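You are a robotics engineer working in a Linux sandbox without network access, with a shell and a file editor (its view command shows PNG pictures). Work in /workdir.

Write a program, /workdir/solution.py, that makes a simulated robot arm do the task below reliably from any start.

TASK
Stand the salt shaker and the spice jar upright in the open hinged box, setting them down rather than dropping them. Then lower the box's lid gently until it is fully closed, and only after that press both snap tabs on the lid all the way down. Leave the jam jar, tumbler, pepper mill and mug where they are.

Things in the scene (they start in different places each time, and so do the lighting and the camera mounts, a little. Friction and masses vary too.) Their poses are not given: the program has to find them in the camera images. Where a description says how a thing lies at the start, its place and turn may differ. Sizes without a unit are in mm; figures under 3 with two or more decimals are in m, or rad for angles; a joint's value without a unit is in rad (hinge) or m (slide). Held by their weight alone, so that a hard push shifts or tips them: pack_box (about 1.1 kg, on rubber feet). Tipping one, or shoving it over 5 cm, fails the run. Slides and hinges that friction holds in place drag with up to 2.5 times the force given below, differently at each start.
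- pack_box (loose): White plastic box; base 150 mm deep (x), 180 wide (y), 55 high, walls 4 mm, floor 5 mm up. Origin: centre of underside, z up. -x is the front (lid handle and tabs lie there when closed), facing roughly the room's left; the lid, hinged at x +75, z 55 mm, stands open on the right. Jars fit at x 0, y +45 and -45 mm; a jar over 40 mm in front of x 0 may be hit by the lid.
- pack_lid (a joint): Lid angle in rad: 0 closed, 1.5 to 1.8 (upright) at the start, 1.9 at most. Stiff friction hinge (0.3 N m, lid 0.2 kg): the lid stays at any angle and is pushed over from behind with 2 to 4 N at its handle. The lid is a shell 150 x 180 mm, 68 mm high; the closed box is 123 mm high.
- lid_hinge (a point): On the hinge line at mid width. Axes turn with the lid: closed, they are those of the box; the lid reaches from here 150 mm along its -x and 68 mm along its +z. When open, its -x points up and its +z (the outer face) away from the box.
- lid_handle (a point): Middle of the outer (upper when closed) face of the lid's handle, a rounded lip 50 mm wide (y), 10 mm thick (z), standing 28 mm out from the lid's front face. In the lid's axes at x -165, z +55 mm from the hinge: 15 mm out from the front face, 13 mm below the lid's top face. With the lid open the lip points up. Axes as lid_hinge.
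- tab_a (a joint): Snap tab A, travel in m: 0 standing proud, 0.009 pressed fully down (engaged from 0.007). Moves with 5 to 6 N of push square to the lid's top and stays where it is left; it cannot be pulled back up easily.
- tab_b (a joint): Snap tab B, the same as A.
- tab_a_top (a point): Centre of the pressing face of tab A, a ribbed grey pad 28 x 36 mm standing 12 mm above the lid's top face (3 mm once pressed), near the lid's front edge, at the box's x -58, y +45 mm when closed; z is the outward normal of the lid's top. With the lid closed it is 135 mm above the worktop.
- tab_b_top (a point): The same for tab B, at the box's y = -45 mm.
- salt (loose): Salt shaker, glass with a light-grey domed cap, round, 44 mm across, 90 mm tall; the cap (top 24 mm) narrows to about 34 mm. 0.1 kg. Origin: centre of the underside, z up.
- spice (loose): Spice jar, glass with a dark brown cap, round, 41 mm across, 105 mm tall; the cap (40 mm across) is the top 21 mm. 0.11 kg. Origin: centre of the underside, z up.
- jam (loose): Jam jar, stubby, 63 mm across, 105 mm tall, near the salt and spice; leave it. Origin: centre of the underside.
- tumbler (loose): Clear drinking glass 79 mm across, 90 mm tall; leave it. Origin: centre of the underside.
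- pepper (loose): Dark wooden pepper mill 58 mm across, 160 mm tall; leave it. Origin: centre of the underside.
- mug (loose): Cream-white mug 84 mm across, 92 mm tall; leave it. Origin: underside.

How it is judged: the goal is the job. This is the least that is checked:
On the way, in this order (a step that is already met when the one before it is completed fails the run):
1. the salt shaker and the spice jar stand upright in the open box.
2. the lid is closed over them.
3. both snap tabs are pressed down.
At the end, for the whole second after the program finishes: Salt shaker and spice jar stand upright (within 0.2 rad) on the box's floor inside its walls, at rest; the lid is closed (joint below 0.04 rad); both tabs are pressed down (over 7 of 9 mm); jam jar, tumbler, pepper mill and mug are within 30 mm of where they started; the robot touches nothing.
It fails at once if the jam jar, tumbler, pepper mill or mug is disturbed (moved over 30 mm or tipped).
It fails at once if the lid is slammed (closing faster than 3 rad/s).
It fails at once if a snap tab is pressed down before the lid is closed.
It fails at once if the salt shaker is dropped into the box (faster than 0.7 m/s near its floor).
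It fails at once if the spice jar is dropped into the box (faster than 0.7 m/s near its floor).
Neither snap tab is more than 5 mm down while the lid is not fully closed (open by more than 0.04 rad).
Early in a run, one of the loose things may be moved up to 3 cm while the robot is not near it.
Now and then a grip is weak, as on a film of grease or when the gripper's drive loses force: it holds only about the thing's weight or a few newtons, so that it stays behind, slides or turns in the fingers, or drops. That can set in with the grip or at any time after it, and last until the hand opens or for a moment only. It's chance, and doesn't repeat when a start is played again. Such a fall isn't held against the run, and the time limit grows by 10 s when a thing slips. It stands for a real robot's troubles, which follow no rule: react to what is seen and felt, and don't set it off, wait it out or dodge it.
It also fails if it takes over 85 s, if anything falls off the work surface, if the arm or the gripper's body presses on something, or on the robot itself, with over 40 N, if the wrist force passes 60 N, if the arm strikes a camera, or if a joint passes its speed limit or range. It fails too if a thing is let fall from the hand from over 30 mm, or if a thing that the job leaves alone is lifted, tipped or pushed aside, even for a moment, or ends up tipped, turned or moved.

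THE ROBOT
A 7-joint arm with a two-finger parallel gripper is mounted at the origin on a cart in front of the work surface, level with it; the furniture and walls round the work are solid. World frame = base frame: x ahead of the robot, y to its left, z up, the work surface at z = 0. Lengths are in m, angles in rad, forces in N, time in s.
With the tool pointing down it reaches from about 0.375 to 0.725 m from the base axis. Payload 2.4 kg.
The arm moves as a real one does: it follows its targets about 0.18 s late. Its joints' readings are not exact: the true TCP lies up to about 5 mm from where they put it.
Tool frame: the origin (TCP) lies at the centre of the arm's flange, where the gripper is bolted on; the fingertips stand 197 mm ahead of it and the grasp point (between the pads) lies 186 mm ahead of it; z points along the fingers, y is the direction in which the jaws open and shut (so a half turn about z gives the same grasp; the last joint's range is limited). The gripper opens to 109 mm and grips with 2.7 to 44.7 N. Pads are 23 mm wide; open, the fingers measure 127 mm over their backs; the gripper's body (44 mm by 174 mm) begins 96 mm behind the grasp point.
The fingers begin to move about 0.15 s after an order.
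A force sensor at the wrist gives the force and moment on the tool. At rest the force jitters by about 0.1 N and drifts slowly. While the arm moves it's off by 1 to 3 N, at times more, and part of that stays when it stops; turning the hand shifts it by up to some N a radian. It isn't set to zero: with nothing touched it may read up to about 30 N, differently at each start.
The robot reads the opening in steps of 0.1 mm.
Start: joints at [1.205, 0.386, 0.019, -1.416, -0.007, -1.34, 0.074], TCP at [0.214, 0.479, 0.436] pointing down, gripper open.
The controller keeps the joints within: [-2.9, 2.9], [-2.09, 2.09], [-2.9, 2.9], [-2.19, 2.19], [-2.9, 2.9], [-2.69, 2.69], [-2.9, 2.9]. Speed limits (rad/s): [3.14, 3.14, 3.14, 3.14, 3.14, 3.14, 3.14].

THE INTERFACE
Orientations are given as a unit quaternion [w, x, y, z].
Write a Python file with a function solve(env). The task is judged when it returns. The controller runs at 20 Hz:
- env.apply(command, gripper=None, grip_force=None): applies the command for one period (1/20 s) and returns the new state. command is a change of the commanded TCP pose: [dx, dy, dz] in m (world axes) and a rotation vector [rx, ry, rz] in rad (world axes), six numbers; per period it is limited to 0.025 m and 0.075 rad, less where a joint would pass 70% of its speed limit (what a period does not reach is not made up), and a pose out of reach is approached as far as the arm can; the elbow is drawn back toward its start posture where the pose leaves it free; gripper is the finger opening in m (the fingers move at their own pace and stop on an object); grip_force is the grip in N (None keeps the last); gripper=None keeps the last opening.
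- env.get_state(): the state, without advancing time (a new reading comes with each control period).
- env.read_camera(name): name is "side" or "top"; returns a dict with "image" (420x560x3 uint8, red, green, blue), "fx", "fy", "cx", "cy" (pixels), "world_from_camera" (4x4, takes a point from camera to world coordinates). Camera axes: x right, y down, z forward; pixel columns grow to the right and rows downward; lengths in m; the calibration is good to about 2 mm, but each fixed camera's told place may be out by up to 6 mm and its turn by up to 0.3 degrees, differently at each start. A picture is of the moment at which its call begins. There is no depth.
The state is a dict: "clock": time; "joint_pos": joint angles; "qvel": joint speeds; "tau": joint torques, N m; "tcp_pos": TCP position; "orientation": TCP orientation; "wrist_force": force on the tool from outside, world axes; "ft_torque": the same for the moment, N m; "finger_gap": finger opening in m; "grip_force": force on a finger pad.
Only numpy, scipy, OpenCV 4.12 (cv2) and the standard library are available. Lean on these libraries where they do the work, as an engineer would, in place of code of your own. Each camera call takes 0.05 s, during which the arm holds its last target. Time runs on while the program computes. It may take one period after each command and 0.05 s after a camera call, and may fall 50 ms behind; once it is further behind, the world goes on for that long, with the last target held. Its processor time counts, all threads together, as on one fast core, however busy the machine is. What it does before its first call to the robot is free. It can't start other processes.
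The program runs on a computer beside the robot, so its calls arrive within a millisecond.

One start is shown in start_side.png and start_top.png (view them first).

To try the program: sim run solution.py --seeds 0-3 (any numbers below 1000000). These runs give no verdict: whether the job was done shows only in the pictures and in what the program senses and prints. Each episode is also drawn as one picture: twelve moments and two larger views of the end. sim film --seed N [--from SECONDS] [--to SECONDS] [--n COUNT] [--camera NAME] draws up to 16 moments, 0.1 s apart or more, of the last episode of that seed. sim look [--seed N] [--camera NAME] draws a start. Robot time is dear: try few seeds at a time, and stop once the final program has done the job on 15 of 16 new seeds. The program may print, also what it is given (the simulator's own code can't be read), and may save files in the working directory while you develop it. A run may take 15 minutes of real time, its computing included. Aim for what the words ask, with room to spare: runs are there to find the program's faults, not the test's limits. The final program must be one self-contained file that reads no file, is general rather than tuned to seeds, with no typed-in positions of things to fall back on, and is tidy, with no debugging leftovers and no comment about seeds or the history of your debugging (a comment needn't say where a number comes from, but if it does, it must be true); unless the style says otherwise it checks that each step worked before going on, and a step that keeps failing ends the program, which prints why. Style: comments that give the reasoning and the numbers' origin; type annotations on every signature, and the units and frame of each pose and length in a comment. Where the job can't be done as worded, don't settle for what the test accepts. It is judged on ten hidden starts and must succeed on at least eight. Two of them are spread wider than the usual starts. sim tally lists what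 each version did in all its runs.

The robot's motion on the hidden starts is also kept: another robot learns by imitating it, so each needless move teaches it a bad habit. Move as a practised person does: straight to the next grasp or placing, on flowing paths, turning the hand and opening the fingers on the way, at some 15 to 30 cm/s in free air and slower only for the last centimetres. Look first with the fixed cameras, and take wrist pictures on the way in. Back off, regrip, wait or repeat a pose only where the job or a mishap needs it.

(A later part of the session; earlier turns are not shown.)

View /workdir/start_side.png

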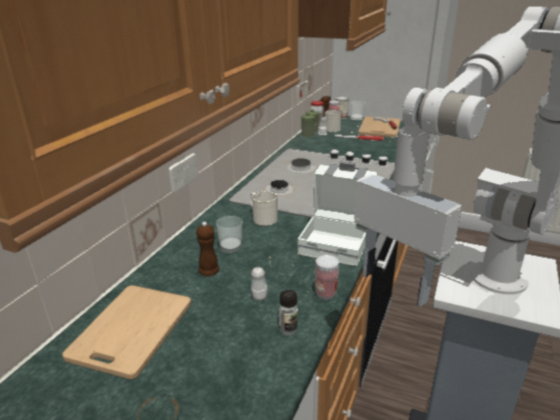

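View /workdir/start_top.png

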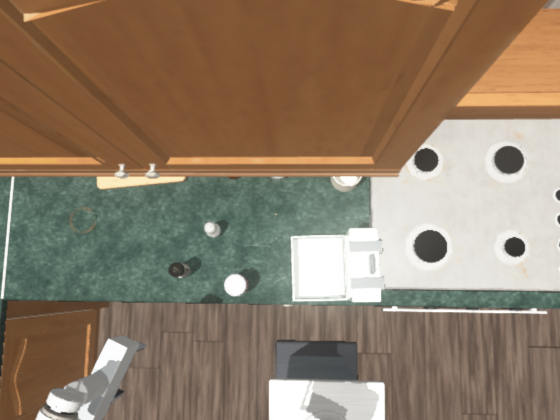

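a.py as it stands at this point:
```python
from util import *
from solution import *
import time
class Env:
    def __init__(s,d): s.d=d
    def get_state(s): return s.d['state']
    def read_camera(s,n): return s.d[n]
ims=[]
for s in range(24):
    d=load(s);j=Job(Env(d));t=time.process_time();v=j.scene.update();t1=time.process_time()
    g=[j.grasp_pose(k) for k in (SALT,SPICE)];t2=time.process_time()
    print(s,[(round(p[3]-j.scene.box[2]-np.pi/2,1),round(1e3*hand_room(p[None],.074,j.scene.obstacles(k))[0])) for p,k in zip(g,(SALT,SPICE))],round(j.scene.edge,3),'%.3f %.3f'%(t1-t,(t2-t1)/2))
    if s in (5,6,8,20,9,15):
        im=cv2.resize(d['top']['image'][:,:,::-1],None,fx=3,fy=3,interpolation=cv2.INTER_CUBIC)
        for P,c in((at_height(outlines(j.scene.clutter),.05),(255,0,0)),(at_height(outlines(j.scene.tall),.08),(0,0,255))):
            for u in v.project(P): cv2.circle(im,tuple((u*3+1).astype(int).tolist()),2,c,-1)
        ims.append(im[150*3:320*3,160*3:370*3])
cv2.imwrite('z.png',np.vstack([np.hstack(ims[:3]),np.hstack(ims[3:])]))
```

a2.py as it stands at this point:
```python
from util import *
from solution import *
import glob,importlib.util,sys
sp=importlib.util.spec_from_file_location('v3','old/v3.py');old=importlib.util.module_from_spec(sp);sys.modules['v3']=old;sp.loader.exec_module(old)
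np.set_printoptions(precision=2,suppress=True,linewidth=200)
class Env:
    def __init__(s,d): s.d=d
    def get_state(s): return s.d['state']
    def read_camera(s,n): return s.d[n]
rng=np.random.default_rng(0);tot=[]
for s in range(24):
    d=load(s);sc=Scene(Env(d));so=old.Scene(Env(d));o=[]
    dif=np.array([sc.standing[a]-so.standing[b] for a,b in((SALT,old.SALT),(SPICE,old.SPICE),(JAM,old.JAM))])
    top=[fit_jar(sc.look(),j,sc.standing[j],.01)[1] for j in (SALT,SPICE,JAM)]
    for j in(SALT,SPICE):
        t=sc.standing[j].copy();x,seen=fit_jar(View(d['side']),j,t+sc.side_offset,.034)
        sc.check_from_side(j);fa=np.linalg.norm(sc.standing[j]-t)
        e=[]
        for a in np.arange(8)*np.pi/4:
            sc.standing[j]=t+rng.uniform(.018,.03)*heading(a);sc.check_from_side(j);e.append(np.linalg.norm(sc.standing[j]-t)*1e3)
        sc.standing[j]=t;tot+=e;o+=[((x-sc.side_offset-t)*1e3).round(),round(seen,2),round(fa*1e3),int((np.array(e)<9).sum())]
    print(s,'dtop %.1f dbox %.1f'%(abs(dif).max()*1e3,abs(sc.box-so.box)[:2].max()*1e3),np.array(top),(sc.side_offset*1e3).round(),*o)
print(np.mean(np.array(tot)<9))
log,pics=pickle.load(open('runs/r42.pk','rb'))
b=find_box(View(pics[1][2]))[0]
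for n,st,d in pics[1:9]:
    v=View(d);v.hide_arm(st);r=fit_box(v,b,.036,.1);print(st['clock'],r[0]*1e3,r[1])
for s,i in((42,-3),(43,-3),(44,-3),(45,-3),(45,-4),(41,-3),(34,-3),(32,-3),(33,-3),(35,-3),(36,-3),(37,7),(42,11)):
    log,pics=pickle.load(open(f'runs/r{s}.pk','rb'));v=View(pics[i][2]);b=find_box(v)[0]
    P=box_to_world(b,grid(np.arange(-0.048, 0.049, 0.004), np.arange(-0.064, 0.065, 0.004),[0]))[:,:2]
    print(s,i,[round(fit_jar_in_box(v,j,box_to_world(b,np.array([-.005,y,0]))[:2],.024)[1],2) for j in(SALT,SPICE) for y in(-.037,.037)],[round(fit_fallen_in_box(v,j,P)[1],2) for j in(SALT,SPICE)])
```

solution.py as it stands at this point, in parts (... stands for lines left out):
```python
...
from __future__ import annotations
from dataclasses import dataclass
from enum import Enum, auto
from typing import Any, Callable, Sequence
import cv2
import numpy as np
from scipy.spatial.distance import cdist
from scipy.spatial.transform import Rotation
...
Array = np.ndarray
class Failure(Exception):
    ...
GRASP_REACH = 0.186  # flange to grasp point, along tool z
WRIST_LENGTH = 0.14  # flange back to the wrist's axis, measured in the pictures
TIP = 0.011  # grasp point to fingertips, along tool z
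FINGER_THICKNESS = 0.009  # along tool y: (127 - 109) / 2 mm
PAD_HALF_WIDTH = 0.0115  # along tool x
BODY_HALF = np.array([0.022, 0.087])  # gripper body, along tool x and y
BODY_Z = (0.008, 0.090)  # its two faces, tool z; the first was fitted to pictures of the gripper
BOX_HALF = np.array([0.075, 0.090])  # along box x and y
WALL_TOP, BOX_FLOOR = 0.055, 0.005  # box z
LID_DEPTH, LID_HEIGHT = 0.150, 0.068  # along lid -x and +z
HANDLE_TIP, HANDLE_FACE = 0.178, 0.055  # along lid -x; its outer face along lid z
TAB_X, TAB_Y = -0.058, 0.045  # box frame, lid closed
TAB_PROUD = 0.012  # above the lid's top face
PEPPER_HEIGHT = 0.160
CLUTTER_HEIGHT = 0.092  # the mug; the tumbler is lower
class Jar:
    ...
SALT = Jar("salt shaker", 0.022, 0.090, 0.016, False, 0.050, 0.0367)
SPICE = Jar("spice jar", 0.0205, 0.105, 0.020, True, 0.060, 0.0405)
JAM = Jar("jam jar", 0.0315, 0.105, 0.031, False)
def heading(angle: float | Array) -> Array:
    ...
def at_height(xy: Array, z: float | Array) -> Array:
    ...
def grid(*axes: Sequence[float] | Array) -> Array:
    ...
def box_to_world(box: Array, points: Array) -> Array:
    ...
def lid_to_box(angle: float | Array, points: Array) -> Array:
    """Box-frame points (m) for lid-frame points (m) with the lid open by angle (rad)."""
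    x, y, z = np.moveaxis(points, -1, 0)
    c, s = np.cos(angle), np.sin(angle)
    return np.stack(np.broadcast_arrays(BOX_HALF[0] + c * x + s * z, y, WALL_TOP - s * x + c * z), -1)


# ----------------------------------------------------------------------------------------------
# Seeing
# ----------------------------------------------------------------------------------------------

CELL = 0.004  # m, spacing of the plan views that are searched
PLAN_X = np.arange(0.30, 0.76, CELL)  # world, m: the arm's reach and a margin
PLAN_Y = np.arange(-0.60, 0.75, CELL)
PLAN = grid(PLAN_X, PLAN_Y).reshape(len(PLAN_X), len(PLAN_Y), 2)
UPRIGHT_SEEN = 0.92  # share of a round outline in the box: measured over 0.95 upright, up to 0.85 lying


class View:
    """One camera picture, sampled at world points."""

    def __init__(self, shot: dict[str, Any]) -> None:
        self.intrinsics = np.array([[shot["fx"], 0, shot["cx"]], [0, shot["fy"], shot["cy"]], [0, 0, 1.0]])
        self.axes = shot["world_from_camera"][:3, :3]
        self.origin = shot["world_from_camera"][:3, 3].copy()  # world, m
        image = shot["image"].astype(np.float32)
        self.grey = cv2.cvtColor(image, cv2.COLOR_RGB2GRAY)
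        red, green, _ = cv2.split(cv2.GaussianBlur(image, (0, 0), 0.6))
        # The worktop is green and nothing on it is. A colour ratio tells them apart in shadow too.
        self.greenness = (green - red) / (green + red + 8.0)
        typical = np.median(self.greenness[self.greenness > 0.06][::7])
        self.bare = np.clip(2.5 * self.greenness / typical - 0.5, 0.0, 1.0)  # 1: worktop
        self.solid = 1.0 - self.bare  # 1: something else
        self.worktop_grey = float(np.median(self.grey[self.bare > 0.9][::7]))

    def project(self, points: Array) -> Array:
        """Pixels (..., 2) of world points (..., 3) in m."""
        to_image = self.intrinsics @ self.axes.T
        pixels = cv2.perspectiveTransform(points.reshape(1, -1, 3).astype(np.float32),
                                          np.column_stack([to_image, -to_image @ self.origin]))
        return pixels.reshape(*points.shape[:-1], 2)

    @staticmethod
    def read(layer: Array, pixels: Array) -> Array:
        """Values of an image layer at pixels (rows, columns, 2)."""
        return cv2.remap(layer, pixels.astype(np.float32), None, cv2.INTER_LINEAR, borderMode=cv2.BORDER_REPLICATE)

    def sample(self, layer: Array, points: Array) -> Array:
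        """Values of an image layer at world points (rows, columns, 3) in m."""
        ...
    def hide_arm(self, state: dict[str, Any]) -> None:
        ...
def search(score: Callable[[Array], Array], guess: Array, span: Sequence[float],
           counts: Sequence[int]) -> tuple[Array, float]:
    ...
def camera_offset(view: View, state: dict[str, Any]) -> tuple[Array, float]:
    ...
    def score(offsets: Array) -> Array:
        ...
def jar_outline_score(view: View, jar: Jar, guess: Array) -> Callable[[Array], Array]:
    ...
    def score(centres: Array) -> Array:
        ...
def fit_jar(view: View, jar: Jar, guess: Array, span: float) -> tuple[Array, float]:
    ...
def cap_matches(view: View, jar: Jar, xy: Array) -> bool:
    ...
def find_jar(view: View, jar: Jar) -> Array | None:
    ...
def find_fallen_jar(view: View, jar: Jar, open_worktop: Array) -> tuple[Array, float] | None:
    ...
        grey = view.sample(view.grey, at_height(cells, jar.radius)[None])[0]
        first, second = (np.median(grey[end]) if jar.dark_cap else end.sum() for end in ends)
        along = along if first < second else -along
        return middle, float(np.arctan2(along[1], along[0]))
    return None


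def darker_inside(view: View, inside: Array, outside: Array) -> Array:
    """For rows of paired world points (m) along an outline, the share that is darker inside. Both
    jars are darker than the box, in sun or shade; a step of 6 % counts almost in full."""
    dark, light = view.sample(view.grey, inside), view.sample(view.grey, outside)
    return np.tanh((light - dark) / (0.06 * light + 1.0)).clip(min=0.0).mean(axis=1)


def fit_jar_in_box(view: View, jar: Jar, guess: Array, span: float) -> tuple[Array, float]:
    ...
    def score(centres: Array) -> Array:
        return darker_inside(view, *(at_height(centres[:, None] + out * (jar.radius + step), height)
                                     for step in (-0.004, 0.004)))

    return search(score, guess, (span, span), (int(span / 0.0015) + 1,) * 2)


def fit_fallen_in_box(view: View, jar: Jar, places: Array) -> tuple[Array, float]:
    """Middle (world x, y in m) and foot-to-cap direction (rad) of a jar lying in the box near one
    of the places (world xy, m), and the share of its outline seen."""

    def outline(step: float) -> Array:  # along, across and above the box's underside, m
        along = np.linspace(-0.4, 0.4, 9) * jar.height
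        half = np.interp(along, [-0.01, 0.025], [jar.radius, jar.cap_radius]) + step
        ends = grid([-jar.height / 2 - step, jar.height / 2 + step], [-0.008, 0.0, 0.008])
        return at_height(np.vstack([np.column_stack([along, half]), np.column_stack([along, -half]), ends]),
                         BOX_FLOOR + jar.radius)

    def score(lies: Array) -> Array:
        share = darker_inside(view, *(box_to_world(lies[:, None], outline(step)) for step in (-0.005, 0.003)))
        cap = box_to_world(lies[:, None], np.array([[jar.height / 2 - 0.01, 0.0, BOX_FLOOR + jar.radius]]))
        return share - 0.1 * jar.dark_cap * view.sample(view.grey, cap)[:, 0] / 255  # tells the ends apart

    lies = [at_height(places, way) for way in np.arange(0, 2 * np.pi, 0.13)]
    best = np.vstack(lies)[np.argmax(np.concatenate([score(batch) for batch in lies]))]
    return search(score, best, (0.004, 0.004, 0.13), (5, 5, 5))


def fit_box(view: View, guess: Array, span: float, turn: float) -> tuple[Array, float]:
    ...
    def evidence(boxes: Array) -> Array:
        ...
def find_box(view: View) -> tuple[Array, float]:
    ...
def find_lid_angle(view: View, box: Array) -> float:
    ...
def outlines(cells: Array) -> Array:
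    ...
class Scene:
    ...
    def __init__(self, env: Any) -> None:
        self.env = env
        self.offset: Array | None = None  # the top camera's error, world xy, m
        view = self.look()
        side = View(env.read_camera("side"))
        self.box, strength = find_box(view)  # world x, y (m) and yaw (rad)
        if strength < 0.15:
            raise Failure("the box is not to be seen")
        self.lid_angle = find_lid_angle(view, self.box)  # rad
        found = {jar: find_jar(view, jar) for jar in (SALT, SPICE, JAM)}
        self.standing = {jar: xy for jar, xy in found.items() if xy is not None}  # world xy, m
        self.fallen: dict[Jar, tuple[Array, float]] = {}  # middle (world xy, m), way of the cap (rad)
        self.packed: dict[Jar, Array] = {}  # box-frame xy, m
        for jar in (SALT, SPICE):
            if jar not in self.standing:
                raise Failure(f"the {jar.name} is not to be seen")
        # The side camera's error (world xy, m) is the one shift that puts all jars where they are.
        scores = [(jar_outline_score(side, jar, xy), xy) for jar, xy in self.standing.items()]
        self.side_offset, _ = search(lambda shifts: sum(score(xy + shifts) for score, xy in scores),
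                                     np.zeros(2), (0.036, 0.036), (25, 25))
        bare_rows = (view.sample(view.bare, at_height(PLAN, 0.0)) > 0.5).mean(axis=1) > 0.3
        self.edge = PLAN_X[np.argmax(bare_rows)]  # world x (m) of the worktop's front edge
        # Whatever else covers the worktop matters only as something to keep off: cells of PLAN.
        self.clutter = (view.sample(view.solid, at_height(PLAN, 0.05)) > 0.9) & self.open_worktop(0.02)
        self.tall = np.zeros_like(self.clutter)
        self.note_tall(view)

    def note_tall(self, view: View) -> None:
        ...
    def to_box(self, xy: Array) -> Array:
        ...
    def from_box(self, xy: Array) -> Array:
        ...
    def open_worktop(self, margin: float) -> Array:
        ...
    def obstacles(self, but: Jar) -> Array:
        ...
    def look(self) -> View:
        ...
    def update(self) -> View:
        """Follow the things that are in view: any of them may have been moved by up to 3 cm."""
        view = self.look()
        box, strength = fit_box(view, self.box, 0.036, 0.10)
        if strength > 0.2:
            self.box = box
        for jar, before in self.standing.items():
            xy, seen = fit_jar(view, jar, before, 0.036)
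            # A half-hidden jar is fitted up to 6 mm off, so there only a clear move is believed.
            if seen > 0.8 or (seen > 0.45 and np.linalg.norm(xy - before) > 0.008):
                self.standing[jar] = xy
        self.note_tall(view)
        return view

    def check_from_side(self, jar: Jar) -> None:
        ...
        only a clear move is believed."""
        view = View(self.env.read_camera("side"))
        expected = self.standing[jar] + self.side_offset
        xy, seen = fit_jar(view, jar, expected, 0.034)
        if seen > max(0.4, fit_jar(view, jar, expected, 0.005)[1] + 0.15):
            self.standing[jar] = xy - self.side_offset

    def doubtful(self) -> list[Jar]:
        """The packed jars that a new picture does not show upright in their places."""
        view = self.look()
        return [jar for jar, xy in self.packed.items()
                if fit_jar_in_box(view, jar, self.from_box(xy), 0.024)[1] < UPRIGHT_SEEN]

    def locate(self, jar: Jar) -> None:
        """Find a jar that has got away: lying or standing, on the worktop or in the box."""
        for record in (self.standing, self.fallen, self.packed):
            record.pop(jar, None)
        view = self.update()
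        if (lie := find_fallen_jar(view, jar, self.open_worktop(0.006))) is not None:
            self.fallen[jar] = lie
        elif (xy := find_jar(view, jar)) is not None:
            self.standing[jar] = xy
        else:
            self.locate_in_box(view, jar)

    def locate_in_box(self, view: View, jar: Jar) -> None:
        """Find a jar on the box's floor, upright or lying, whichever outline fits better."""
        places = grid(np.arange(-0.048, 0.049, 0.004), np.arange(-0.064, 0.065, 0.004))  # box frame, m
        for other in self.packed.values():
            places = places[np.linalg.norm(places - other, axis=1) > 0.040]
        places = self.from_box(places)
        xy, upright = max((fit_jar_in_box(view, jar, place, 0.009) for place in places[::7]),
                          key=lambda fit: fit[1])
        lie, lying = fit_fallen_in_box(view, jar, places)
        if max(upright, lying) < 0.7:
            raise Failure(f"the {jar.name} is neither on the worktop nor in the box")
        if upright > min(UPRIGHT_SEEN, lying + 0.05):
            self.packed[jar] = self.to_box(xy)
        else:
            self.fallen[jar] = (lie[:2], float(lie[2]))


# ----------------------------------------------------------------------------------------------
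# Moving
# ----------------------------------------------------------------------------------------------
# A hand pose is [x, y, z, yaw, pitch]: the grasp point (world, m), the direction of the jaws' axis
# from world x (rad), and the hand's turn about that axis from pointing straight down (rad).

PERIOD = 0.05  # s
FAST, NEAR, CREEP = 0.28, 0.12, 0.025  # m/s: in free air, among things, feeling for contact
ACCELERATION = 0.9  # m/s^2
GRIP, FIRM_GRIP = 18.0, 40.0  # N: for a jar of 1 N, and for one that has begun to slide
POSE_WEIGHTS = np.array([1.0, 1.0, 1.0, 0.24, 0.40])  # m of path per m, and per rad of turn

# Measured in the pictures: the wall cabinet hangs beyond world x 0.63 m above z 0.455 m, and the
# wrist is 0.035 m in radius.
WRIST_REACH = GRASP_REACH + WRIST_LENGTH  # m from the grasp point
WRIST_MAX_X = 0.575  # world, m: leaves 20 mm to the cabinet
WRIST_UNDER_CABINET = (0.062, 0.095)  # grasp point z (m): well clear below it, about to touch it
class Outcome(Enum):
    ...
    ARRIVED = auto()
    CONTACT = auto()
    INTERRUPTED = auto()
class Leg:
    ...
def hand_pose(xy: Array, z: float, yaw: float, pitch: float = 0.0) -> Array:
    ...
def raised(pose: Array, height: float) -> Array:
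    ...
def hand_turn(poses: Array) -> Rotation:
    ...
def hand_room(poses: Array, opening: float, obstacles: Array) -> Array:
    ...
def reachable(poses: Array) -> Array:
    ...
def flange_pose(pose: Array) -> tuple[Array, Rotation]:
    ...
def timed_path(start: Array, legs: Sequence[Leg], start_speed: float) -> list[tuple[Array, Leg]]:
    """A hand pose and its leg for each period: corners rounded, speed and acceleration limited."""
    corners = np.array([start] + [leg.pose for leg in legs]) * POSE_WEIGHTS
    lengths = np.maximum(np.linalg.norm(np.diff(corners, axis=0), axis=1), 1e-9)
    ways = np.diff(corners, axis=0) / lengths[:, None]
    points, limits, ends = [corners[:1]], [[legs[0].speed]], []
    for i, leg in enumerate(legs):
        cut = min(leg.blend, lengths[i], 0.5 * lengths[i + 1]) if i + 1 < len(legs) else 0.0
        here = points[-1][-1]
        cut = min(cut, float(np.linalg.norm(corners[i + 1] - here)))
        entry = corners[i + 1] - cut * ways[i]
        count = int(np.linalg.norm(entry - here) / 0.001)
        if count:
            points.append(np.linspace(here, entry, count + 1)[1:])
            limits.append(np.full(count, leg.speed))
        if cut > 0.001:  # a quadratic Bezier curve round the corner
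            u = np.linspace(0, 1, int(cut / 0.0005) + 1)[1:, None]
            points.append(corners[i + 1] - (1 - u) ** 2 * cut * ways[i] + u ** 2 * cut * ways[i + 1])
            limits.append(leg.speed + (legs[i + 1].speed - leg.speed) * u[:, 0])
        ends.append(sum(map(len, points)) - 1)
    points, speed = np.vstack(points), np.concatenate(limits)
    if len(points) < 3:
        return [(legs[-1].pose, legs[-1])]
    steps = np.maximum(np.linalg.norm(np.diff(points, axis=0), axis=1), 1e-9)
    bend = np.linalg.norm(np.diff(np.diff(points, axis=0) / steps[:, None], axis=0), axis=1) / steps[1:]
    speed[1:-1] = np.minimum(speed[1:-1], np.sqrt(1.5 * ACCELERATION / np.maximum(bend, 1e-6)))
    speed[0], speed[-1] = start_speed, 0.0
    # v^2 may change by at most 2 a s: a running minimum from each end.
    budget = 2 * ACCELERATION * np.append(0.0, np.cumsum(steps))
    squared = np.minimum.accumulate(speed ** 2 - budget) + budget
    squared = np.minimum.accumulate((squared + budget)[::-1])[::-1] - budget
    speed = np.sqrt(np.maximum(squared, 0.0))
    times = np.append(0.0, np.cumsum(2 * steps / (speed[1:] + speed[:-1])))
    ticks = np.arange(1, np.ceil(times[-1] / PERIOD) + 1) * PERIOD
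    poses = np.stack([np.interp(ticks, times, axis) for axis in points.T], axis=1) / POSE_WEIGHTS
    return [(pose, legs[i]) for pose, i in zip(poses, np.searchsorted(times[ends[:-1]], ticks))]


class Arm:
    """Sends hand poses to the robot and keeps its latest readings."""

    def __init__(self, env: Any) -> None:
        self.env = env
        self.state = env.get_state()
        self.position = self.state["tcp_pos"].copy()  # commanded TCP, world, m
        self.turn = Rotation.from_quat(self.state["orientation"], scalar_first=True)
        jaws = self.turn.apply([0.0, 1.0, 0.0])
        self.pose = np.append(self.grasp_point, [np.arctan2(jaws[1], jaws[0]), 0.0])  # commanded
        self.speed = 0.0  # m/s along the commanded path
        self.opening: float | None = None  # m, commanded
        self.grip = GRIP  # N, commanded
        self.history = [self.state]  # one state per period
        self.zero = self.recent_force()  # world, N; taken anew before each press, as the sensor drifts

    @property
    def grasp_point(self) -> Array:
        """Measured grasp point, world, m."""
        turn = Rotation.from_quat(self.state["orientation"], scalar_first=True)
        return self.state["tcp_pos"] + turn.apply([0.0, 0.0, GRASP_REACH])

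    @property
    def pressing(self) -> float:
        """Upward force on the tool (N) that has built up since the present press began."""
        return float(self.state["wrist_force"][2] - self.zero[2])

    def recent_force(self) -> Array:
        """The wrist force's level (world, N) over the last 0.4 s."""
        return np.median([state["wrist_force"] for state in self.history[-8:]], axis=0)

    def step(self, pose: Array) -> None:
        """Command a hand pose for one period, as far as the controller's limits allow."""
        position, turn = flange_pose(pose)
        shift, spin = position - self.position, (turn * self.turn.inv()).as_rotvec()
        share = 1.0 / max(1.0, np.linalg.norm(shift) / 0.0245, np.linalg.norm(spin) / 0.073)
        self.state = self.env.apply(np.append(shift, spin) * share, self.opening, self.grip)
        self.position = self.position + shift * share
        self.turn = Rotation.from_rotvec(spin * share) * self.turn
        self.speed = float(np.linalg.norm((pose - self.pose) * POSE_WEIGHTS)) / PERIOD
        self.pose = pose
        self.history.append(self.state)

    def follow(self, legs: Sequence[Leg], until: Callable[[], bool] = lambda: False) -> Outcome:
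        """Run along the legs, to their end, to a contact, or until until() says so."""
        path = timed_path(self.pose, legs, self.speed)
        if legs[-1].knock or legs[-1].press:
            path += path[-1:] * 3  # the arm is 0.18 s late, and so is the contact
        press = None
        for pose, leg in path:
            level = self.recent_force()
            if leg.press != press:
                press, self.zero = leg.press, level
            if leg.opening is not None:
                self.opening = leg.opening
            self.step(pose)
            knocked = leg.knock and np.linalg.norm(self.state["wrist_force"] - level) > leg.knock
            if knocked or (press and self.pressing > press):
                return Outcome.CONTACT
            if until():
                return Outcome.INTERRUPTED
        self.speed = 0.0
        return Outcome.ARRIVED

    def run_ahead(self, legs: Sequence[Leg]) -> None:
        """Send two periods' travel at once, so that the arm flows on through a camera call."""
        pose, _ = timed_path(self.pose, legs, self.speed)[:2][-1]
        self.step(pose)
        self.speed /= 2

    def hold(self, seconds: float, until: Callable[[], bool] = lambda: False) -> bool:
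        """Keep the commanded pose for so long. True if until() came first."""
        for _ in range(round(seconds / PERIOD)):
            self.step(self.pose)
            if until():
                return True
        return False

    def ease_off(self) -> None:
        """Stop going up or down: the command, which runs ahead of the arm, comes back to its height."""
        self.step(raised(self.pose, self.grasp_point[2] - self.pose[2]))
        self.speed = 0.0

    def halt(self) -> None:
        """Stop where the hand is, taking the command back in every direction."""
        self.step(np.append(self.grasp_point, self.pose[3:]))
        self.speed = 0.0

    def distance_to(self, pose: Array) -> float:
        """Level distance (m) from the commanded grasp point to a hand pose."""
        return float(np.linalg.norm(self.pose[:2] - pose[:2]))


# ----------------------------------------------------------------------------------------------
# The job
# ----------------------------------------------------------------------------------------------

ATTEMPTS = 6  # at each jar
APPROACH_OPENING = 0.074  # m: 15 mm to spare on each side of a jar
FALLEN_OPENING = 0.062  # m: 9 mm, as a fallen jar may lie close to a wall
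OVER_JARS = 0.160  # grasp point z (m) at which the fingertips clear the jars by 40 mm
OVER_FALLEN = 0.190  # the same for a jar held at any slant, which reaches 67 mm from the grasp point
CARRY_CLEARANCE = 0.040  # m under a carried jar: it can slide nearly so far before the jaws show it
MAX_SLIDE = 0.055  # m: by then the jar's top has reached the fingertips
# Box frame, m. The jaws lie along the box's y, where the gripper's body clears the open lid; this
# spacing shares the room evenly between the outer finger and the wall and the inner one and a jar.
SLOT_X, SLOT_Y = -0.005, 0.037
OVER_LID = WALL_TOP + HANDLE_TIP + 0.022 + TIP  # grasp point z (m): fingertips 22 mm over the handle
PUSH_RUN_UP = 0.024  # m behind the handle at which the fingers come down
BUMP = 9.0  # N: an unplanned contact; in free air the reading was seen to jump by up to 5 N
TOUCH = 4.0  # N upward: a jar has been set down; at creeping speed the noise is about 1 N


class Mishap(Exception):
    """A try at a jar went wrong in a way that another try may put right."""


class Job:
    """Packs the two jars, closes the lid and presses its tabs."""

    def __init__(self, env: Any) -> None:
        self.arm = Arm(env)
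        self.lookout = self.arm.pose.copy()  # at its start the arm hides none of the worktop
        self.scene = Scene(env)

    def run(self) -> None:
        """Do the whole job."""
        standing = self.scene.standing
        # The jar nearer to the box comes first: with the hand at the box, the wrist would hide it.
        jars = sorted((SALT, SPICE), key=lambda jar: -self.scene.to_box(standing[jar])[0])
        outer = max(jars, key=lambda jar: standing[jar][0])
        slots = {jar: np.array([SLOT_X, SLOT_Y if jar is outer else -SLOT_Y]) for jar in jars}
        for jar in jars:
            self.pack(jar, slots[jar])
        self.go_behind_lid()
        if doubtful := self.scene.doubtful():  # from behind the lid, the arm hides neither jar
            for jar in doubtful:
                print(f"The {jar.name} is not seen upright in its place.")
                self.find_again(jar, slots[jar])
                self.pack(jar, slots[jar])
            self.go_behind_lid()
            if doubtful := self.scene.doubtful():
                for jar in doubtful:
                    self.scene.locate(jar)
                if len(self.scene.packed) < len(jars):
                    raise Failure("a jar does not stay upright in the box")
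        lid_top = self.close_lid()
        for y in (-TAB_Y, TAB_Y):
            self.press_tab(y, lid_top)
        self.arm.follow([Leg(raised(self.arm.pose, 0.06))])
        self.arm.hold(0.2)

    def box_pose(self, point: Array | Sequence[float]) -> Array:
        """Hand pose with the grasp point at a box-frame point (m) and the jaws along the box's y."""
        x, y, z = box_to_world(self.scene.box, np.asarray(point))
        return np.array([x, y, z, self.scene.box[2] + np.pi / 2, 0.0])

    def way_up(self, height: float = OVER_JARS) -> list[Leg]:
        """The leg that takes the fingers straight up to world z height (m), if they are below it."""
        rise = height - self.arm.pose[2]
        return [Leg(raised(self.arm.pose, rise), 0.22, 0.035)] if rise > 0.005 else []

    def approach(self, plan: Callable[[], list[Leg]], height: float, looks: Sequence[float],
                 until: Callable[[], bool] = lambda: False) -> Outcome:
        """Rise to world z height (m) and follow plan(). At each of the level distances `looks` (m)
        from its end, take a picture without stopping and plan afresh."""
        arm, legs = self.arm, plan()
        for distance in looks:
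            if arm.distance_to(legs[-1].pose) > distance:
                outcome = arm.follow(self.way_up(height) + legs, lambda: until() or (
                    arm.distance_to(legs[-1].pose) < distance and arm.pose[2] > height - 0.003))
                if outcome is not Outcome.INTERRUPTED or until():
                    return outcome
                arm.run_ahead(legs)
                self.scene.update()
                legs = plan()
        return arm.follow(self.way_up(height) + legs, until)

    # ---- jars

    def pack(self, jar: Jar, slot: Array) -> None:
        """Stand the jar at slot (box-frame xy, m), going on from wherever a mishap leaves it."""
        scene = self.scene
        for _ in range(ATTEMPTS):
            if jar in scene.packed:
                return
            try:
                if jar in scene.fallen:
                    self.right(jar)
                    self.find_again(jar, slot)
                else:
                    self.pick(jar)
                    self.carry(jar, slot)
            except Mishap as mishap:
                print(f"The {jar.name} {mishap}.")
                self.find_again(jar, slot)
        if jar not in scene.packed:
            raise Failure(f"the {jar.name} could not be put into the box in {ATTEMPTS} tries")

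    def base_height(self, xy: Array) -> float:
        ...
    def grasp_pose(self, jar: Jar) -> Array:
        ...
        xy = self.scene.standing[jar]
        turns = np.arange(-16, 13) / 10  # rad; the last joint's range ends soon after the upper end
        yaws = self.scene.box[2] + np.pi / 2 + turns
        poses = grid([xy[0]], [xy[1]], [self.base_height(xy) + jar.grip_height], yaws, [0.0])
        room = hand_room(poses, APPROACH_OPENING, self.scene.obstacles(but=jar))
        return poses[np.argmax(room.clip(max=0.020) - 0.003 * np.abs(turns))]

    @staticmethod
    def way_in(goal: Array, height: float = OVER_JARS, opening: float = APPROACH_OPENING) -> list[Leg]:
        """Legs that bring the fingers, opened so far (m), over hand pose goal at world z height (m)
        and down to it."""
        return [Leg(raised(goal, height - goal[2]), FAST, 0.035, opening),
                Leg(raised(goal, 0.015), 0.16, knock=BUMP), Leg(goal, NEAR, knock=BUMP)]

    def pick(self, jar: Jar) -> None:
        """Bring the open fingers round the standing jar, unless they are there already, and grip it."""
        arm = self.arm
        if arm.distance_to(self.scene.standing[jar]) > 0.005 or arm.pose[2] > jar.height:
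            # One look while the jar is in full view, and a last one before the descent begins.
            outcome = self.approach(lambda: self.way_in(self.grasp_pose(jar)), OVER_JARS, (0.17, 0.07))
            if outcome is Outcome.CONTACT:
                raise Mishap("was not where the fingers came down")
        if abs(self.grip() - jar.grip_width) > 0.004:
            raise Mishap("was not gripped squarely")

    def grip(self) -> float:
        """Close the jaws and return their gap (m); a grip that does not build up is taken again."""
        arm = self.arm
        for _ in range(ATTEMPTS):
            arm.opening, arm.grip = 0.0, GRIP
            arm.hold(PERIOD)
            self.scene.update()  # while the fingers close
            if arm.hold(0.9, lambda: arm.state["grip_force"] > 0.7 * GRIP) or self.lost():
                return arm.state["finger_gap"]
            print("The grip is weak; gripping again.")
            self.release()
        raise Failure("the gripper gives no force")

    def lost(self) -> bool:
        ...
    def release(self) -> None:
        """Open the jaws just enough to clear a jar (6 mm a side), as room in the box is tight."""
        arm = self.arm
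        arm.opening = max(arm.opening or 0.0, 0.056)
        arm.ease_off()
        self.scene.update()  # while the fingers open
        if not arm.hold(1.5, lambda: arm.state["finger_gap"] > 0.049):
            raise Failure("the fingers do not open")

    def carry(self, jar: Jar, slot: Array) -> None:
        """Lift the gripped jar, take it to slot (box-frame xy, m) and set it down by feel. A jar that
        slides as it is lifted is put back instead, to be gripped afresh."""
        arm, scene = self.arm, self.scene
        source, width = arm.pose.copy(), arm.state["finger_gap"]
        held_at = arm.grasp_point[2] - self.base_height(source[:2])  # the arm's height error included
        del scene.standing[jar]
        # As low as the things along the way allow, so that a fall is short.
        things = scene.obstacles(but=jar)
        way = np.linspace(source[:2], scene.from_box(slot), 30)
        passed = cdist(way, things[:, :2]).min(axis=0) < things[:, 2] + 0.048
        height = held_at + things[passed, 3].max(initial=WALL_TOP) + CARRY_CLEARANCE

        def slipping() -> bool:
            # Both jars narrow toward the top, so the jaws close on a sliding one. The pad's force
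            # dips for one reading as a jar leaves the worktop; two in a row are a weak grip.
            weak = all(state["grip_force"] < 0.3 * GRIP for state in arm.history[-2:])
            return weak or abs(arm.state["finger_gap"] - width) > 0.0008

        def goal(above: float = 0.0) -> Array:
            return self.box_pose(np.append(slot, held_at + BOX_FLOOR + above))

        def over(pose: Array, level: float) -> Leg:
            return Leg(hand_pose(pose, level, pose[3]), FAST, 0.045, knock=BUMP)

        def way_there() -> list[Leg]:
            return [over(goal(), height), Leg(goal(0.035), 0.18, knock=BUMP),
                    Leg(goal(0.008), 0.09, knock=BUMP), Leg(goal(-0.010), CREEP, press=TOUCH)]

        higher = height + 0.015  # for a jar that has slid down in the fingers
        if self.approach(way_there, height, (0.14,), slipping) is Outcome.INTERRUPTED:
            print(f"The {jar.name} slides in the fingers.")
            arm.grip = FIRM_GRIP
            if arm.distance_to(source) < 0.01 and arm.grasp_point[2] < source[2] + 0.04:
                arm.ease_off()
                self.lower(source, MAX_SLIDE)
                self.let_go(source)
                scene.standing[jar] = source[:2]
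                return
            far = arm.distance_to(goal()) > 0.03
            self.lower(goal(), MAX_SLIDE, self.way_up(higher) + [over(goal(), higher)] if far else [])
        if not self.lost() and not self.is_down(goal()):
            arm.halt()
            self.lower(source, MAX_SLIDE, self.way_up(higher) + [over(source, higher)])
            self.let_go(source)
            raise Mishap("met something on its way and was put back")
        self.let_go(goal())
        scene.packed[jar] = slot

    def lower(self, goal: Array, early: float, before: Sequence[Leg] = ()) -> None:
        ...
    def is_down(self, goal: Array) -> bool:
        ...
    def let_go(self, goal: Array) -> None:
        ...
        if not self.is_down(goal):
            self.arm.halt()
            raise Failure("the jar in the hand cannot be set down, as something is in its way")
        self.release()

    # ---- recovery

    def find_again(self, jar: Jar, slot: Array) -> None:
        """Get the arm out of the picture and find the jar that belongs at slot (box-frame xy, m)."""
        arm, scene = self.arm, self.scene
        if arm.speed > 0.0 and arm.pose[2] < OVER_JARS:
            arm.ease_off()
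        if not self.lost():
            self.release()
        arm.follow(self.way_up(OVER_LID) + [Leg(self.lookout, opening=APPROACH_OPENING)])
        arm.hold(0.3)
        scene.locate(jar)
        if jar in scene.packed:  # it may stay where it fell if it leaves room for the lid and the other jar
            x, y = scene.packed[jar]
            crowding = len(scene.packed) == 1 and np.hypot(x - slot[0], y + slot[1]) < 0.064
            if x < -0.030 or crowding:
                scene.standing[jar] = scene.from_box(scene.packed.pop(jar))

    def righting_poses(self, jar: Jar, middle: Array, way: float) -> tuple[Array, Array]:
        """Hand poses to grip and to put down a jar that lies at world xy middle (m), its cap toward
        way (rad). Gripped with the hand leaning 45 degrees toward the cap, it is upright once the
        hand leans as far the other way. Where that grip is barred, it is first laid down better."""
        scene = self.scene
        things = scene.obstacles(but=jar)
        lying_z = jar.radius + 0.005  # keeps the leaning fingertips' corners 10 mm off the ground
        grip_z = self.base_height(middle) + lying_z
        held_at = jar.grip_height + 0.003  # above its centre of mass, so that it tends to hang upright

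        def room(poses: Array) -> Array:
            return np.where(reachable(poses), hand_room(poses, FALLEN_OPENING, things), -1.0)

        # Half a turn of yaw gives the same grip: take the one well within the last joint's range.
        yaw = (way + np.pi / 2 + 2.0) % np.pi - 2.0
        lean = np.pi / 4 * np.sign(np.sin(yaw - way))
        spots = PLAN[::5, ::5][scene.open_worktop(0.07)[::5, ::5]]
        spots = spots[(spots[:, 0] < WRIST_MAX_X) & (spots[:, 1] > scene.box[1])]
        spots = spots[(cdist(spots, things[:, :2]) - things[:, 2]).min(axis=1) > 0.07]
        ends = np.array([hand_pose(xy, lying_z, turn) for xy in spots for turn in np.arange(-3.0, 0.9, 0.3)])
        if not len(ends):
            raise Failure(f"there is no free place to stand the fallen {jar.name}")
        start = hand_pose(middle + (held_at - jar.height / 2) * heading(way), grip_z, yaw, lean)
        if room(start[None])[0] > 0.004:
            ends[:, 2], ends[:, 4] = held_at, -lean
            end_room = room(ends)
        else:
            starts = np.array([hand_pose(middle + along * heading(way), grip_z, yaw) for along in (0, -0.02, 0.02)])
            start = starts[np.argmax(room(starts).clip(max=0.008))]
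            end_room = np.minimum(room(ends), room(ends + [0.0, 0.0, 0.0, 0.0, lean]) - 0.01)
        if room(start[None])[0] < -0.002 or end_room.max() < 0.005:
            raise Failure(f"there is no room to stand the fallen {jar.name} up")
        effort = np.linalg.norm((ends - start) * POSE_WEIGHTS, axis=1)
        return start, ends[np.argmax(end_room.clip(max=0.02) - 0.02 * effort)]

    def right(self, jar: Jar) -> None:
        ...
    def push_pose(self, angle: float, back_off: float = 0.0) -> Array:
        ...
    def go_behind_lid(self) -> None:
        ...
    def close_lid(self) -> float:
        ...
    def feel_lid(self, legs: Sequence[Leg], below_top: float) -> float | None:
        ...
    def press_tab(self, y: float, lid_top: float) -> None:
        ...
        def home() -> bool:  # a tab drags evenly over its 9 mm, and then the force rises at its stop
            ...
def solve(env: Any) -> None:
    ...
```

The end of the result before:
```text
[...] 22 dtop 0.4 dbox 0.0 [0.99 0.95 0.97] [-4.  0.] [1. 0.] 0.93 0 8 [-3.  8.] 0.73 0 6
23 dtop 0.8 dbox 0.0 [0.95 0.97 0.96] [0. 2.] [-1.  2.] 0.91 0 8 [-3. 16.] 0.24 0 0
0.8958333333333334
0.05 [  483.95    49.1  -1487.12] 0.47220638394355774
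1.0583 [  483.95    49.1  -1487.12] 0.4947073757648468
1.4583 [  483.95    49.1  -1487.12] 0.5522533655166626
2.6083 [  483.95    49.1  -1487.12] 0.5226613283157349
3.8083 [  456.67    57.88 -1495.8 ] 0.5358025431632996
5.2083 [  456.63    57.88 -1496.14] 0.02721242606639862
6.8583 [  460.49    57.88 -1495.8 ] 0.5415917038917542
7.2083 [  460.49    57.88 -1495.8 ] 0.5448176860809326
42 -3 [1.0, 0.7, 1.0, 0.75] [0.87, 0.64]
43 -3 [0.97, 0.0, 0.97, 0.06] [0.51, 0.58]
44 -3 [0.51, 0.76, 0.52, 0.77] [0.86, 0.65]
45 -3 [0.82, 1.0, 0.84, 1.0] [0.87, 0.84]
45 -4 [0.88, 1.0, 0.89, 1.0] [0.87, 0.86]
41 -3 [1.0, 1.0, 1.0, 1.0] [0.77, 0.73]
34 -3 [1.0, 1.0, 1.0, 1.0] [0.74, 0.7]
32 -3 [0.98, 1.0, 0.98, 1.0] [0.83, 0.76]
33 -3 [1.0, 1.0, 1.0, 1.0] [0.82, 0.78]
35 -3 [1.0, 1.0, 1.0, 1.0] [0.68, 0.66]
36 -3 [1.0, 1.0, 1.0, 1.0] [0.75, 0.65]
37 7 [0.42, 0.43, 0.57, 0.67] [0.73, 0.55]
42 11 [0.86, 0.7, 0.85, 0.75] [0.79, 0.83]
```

```bash
cd /workdir; python3 - <<'E'
def rep(s,a,b):
    assert s.count(a)==1,(s.count(a),a); return s.replace(a,b)
def cut(s,a,b,new=''):
    i=s.index(a); j=s.index(b,i) if b else len(s); return s[:i]+new+s[j:]
s=open('solution.py').read()
s=cut(s,"def darker_inside","def fit_fallen_in_box",'''def share_darker(dark: Array, light: Array) -> Array:
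    """For rows of paired grey values, the share in which dark is darker; 6 % counts almost in full."""
    return np.tanh((light - dark) / (0.06 * light + 1.0)).clip(min=0.0).mean(axis=1)


def fit_jar_in_box(view: View, jar: Jar, guess: Array, span: float) -> tuple[Array, float]:
    """World xy (m) of a jar upright in the box within span (m) of guess, and the share of its outline
    seen. Its rim is darker than the box or, where a shadow adjoins it, than the salt shaker's cap."""
    ways = heading(np.linspace(0, 2 * np.pi, 32, endpoint=False))
    height = jar.height if jar.dark_cap else jar.height / 2

    def score(centres: Array) -> Array:
        cap, rim, beside = (view.sample(view.grey, at_height(centres[:, None] + radius * ways, height))
                            for radius in (0.005, jar.radius - 0.004, jar.radius + 0.004))
        return share_darker(rim, beside if jar.dark_cap else np.maximum(beside, cap.mean(axis=1)[:, None]))

    return search(score, guess, (span, span), (int(span / 0.0015) + 1,) * 2)


''')
s=rep(s,"        share = darker_inside(view, *(box_to_world(lies[:, None], outline(step)) for step in (-0.005, 0.003)))\n","        share = share_darker(*(view.sample(view.grey, box_to_world(lies[:, None], outline(step)))\n                               for step in (-0.005, 0.003)))\n")
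s=rep(s,"UPRIGHT_SEEN = 0.92  # share of a round outline in the box: measured over 0.95 upright, up to 0.85 lying\n","")
s=cut(s,"    def doubtful(","    def locate(",'''    def find_packed(self, view: View, jar: Jar) -> bool:
        """Correct a packed jar's place from a picture. False if no upright jar shows there."""
        xy, seen = fit_jar_in_box(view, jar, self.from_box(self.packed[jar]), 0.033)
        if seen > CLEARLY_UPRIGHT:
            self.packed[jar] = self.to_box(xy)
        return seen > 0.7

    def doubtful(self) -> list[Jar]:
        """The packed jars that a new picture does not show upright in their places."""
        view = self.look()
        return [jar for jar in self.packed if not self.find_packed(view, jar)]

''')
s=rep(s,"len(PLAN_Y), 2)\n","len(PLAN_Y), 2)\nCLEARLY_UPRIGHT = 0.9  # share of a jar's round outline that is seen in the box\n")
s=rep(s,"upright > min(UPRIGHT_SEEN, lying + 0.05)","upright > min(CLEARLY_UPRIGHT, lying + 0.05)")

# approach with named looks
s=cut(s,"    def approach(","    # ---- jars",'''    def approach(self, plan: Callable[[], list[Leg]], height: float, looks: dict[float, Callable[[], object]],
                 until: Callable[[], bool] = lambda: False) -> Outcome:
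        """Rise to world z height (m) and follow plan(). `looks` maps level distances (m) from its end
        to pictures that are taken there without stopping; after each, the way is planned afresh."""
        arm, rise, legs = self.arm, self.way_up(height), plan()
        for distance, look in looks.items():
            if arm.distance_to(legs[-1].pose) > distance:
                outcome = arm.follow(rise + legs, lambda: until() or (
                    arm.distance_to(legs[-1].pose) < distance and arm.pose[2] > height - 0.03
                    and arm.pose[2] - arm.grasp_point[2] < 0.02))  # the rise is over
                if outcome is not Outcome.INTERRUPTED or until():
                    return outcome
                arm.run_ahead(plan())
                look()
                rise, legs = [], plan()
        return arm.follow(rise + legs, until)

''')
s=cut(s,"    @staticmethod\n    def way_in(","        if abs(self.grip()",'''    def way_in(self, goal: Array, height: float = OVER_JARS, opening: float = APPROACH_OPENING) -> list[Leg]:
        """Legs that bring the fingers, opened so far (m), over hand pose goal at world z height (m),
        unless they are over it already, and down to it."""
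        over = [Leg(raised(goal, height - goal[2]), FAST, 0.035, opening)]
        # The last 70 mm are slow enough for a finger to land on a jar with well under 60 N.
        down = [Leg(raised(goal, 0.070), 0.18, knock=BUMP), Leg(goal, NEAR, knock=BUMP)]
        if self.arm.distance_to(goal) > 0.008 or self.arm.pose[2] > height:
            return over + down
        return down if self.arm.pose[2] > down[0].pose[2] else down[1:]

    def pick(self, jar: Jar) -> None:
        """Bring the open fingers round the standing jar, unless they are there already, and grip it."""
        arm, scene = self.arm, self.scene
        if arm.distance_to(scene.standing[jar]) > 0.005 or arm.pose[2] > jar.height:
            # A look from above before the hand hides the jar, and one from the side as it descends.
            looks = {0.11: scene.update, 0.010: lambda: scene.check_from_side(jar)}
            if self.approach(lambda: self.way_in(self.grasp_pose(jar)), OVER_JARS, looks) is Outcome.CONTACT:
                raise Mishap("was not where the fingers came down")
''')
s=rep(s,"FAST, NEAR, CREEP = 0.28, 0.12, 0.025","FAST, NEAR, CREEP = 0.28, 0.10, 0.025")
s=rep(s,"self.approach(way_there, height, (0.14,), slipping)","self.approach(way_there, height, {0.12: scene.update}, slipping)")
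s=rep(s,'''        self.note_tall(view)
        return view''','''        if strength > 0.4 and state_clear:
            pass
        self.note_tall(view)
        return view''') if False else s
s=rep(s,'''            self.scene.update()  # while the fingers close
''','''            view = self.scene.update()  # while the fingers close
            for packed in self.scene.packed:
                self.scene.find_packed(view, packed)
''')
s=rep(s,'''        things = scene.obstacles(but=jar)
        way = np.linspace''','''        way = np.linspace''')
s=rep(s,'''        del scene.standing[jar]
''','''        del scene.standing[jar]
        things = scene.obstacles(but=jar)
        slot = self.free_slot(slot, things)
''')
s=rep(s,"    def carry(self",'''    def free_slot(self, slot: Array, things: Array) -> Array:
        """The place nearest to slot (both box-frame xy, m) with room for the fingers among the
        obstacles `things`: the other jar may not stand quite where it was meant to."""
        places = grid(SLOT_X + 0.01 * np.arange(-2, 3), np.linspace(-0.047, 0.047, 48))
        poses = np.array([self.box_pose([x, y, SALT.grip_height]) for x, y in places])
        room = hand_room(poses, RELEASE_OPENING, things).clip(max=0.008)
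        return places[np.argmax(room - 0.05 * np.linalg.norm(places - slot, axis=1))]

    def carry(self''')
s=rep(s,'''        """Open the jaws just enough to clear a jar (6 mm a side), as room in the box is tight."""''','''        """Stop the hand and open the jaws enough to clear a jar."""''')
s=rep(s,"max(arm.opening or 0.0, 0.056)","max(arm.opening or 0.0, RELEASE_OPENING)")
s=rep(s,'arm.state["finger_gap"] > 0.049','arm.state["finger_gap"] > RELEASE_OPENING - 0.007')
s=rep(s,"OVER_JARS = 0.160","RELEASE_OPENING = 0.056  # m: 6 mm, as room in the box is tight\nOVER_JARS = 0.160")
# a jar that fell into the box stays unless the lid would hit it
s=cut(s,"        if jar in scene.packed:  # it may stay","    def righting_poses",'''        if jar in scene.packed and scene.packed[jar][0] < -0.030:  # the lid may hit it from -0.040 on
            scene.standing[jar] = scene.from_box(scene.packed.pop(jar))

''')
s=rep(s,'''    def find_again(self, jar: Jar, slot: Array) -> None:
        """Get the arm out of the picture and find the jar that belongs at slot (box-frame xy, m)."""''','''    def find_again(self, jar: Jar) -> None:
        """Get the arm out of the picture and find where the jar has got to."""''')
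s=s.replace("self.find_again(jar, slot)","self.find_again(jar)").replace("self.find_again(jar, slots[jar])","self.find_again(jar)")
open('solution.py','w').write(s)
s=open('dbg.py').read()
s+='''
_cs=Scene.check_from_side
def _k(self,j):
    a=self.standing[j].copy(); _cs(self,j)
    if np.abs(a-self.standing[j]).max()>0: print('SIDE moved',j.name,((self.standing[j]-a)*1e3).round())
Scene.check_from_side=_k
'''
open('dbg.py','w').write(s)
s=open('a2.py').read()
open('a3.py','w').write(s[:s.index('rng=')]+s[s.index('for s,i in((42'):])
E
python3 a3.py; python3 - <<'E'
import sys,time; sys.path.insert(0,'/workdir')
import os; os.chdir('/workdir')
exec(open('a.py').read().split('ims=[]')[0])
j=Job(Env(load(3)))
for first in (None,(-.005,.037),(-.005,.025),(-.005,.01),(0,0)):
    j.scene.packed={} if first is None else {SALT:np.array(first)}
    t=time.time();print(first,j.free_slot(np.array([SLOT_X,-SLOT_Y]),j.scene.obstacles(SPICE)),time.time()-t)
E
```

```text
42 -3 [1.0, 1.0, 1.0, 0.75] [0.87, 0.64]
43 -3 [0.97, 0.25, 0.97, 0.06] [0.51, 0.58]
44 -3 [0.46, 0.92, 0.52, 0.77] [0.86, 0.65]
45 -3 [0.89, 1.0, 0.84, 1.0] [0.87, 0.84]
45 -4 [0.95, 1.0, 0.89, 1.0] [0.87, 0.86]
41 -3 [1.0, 1.0, 1.0, 1.0] [0.77, 0.73]
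34 -3 [1.0, 1.0, 1.0, 1.0] [0.74, 0.7]
32 -3 [1.0, 1.0, 0.98, 1.0] [0.83, 0.76]
33 -3 [1.0, 1.0, 1.0, 1.0] [0.82, 0.78]
35 -3 [1.0, 1.0, 1.0, 1.0] [0.68, 0.66]
36 -3 [1.0, 1.0, 1.0, 1.0] [0.75, 0.65]
37 7 [0.47, 0.64, 0.57, 0.67] [0.73, 0.55]
42 11 [0.86, 1.0, 0.85, 0.75] [0.79, 0.83]
None [-0.005 -0.037] 0.014625787734985352
(-0.005, 0.037) [-0.005 -0.037] 0.014183282852172852
(-0.005, 0.025) [-0.025 -0.041] 0.013899803161621094
(-0.005, 0.01) [0.015 0.009] 0.014165401458740234
(0, 0) [-0.025 -0.001] 0.013940811157226562
```

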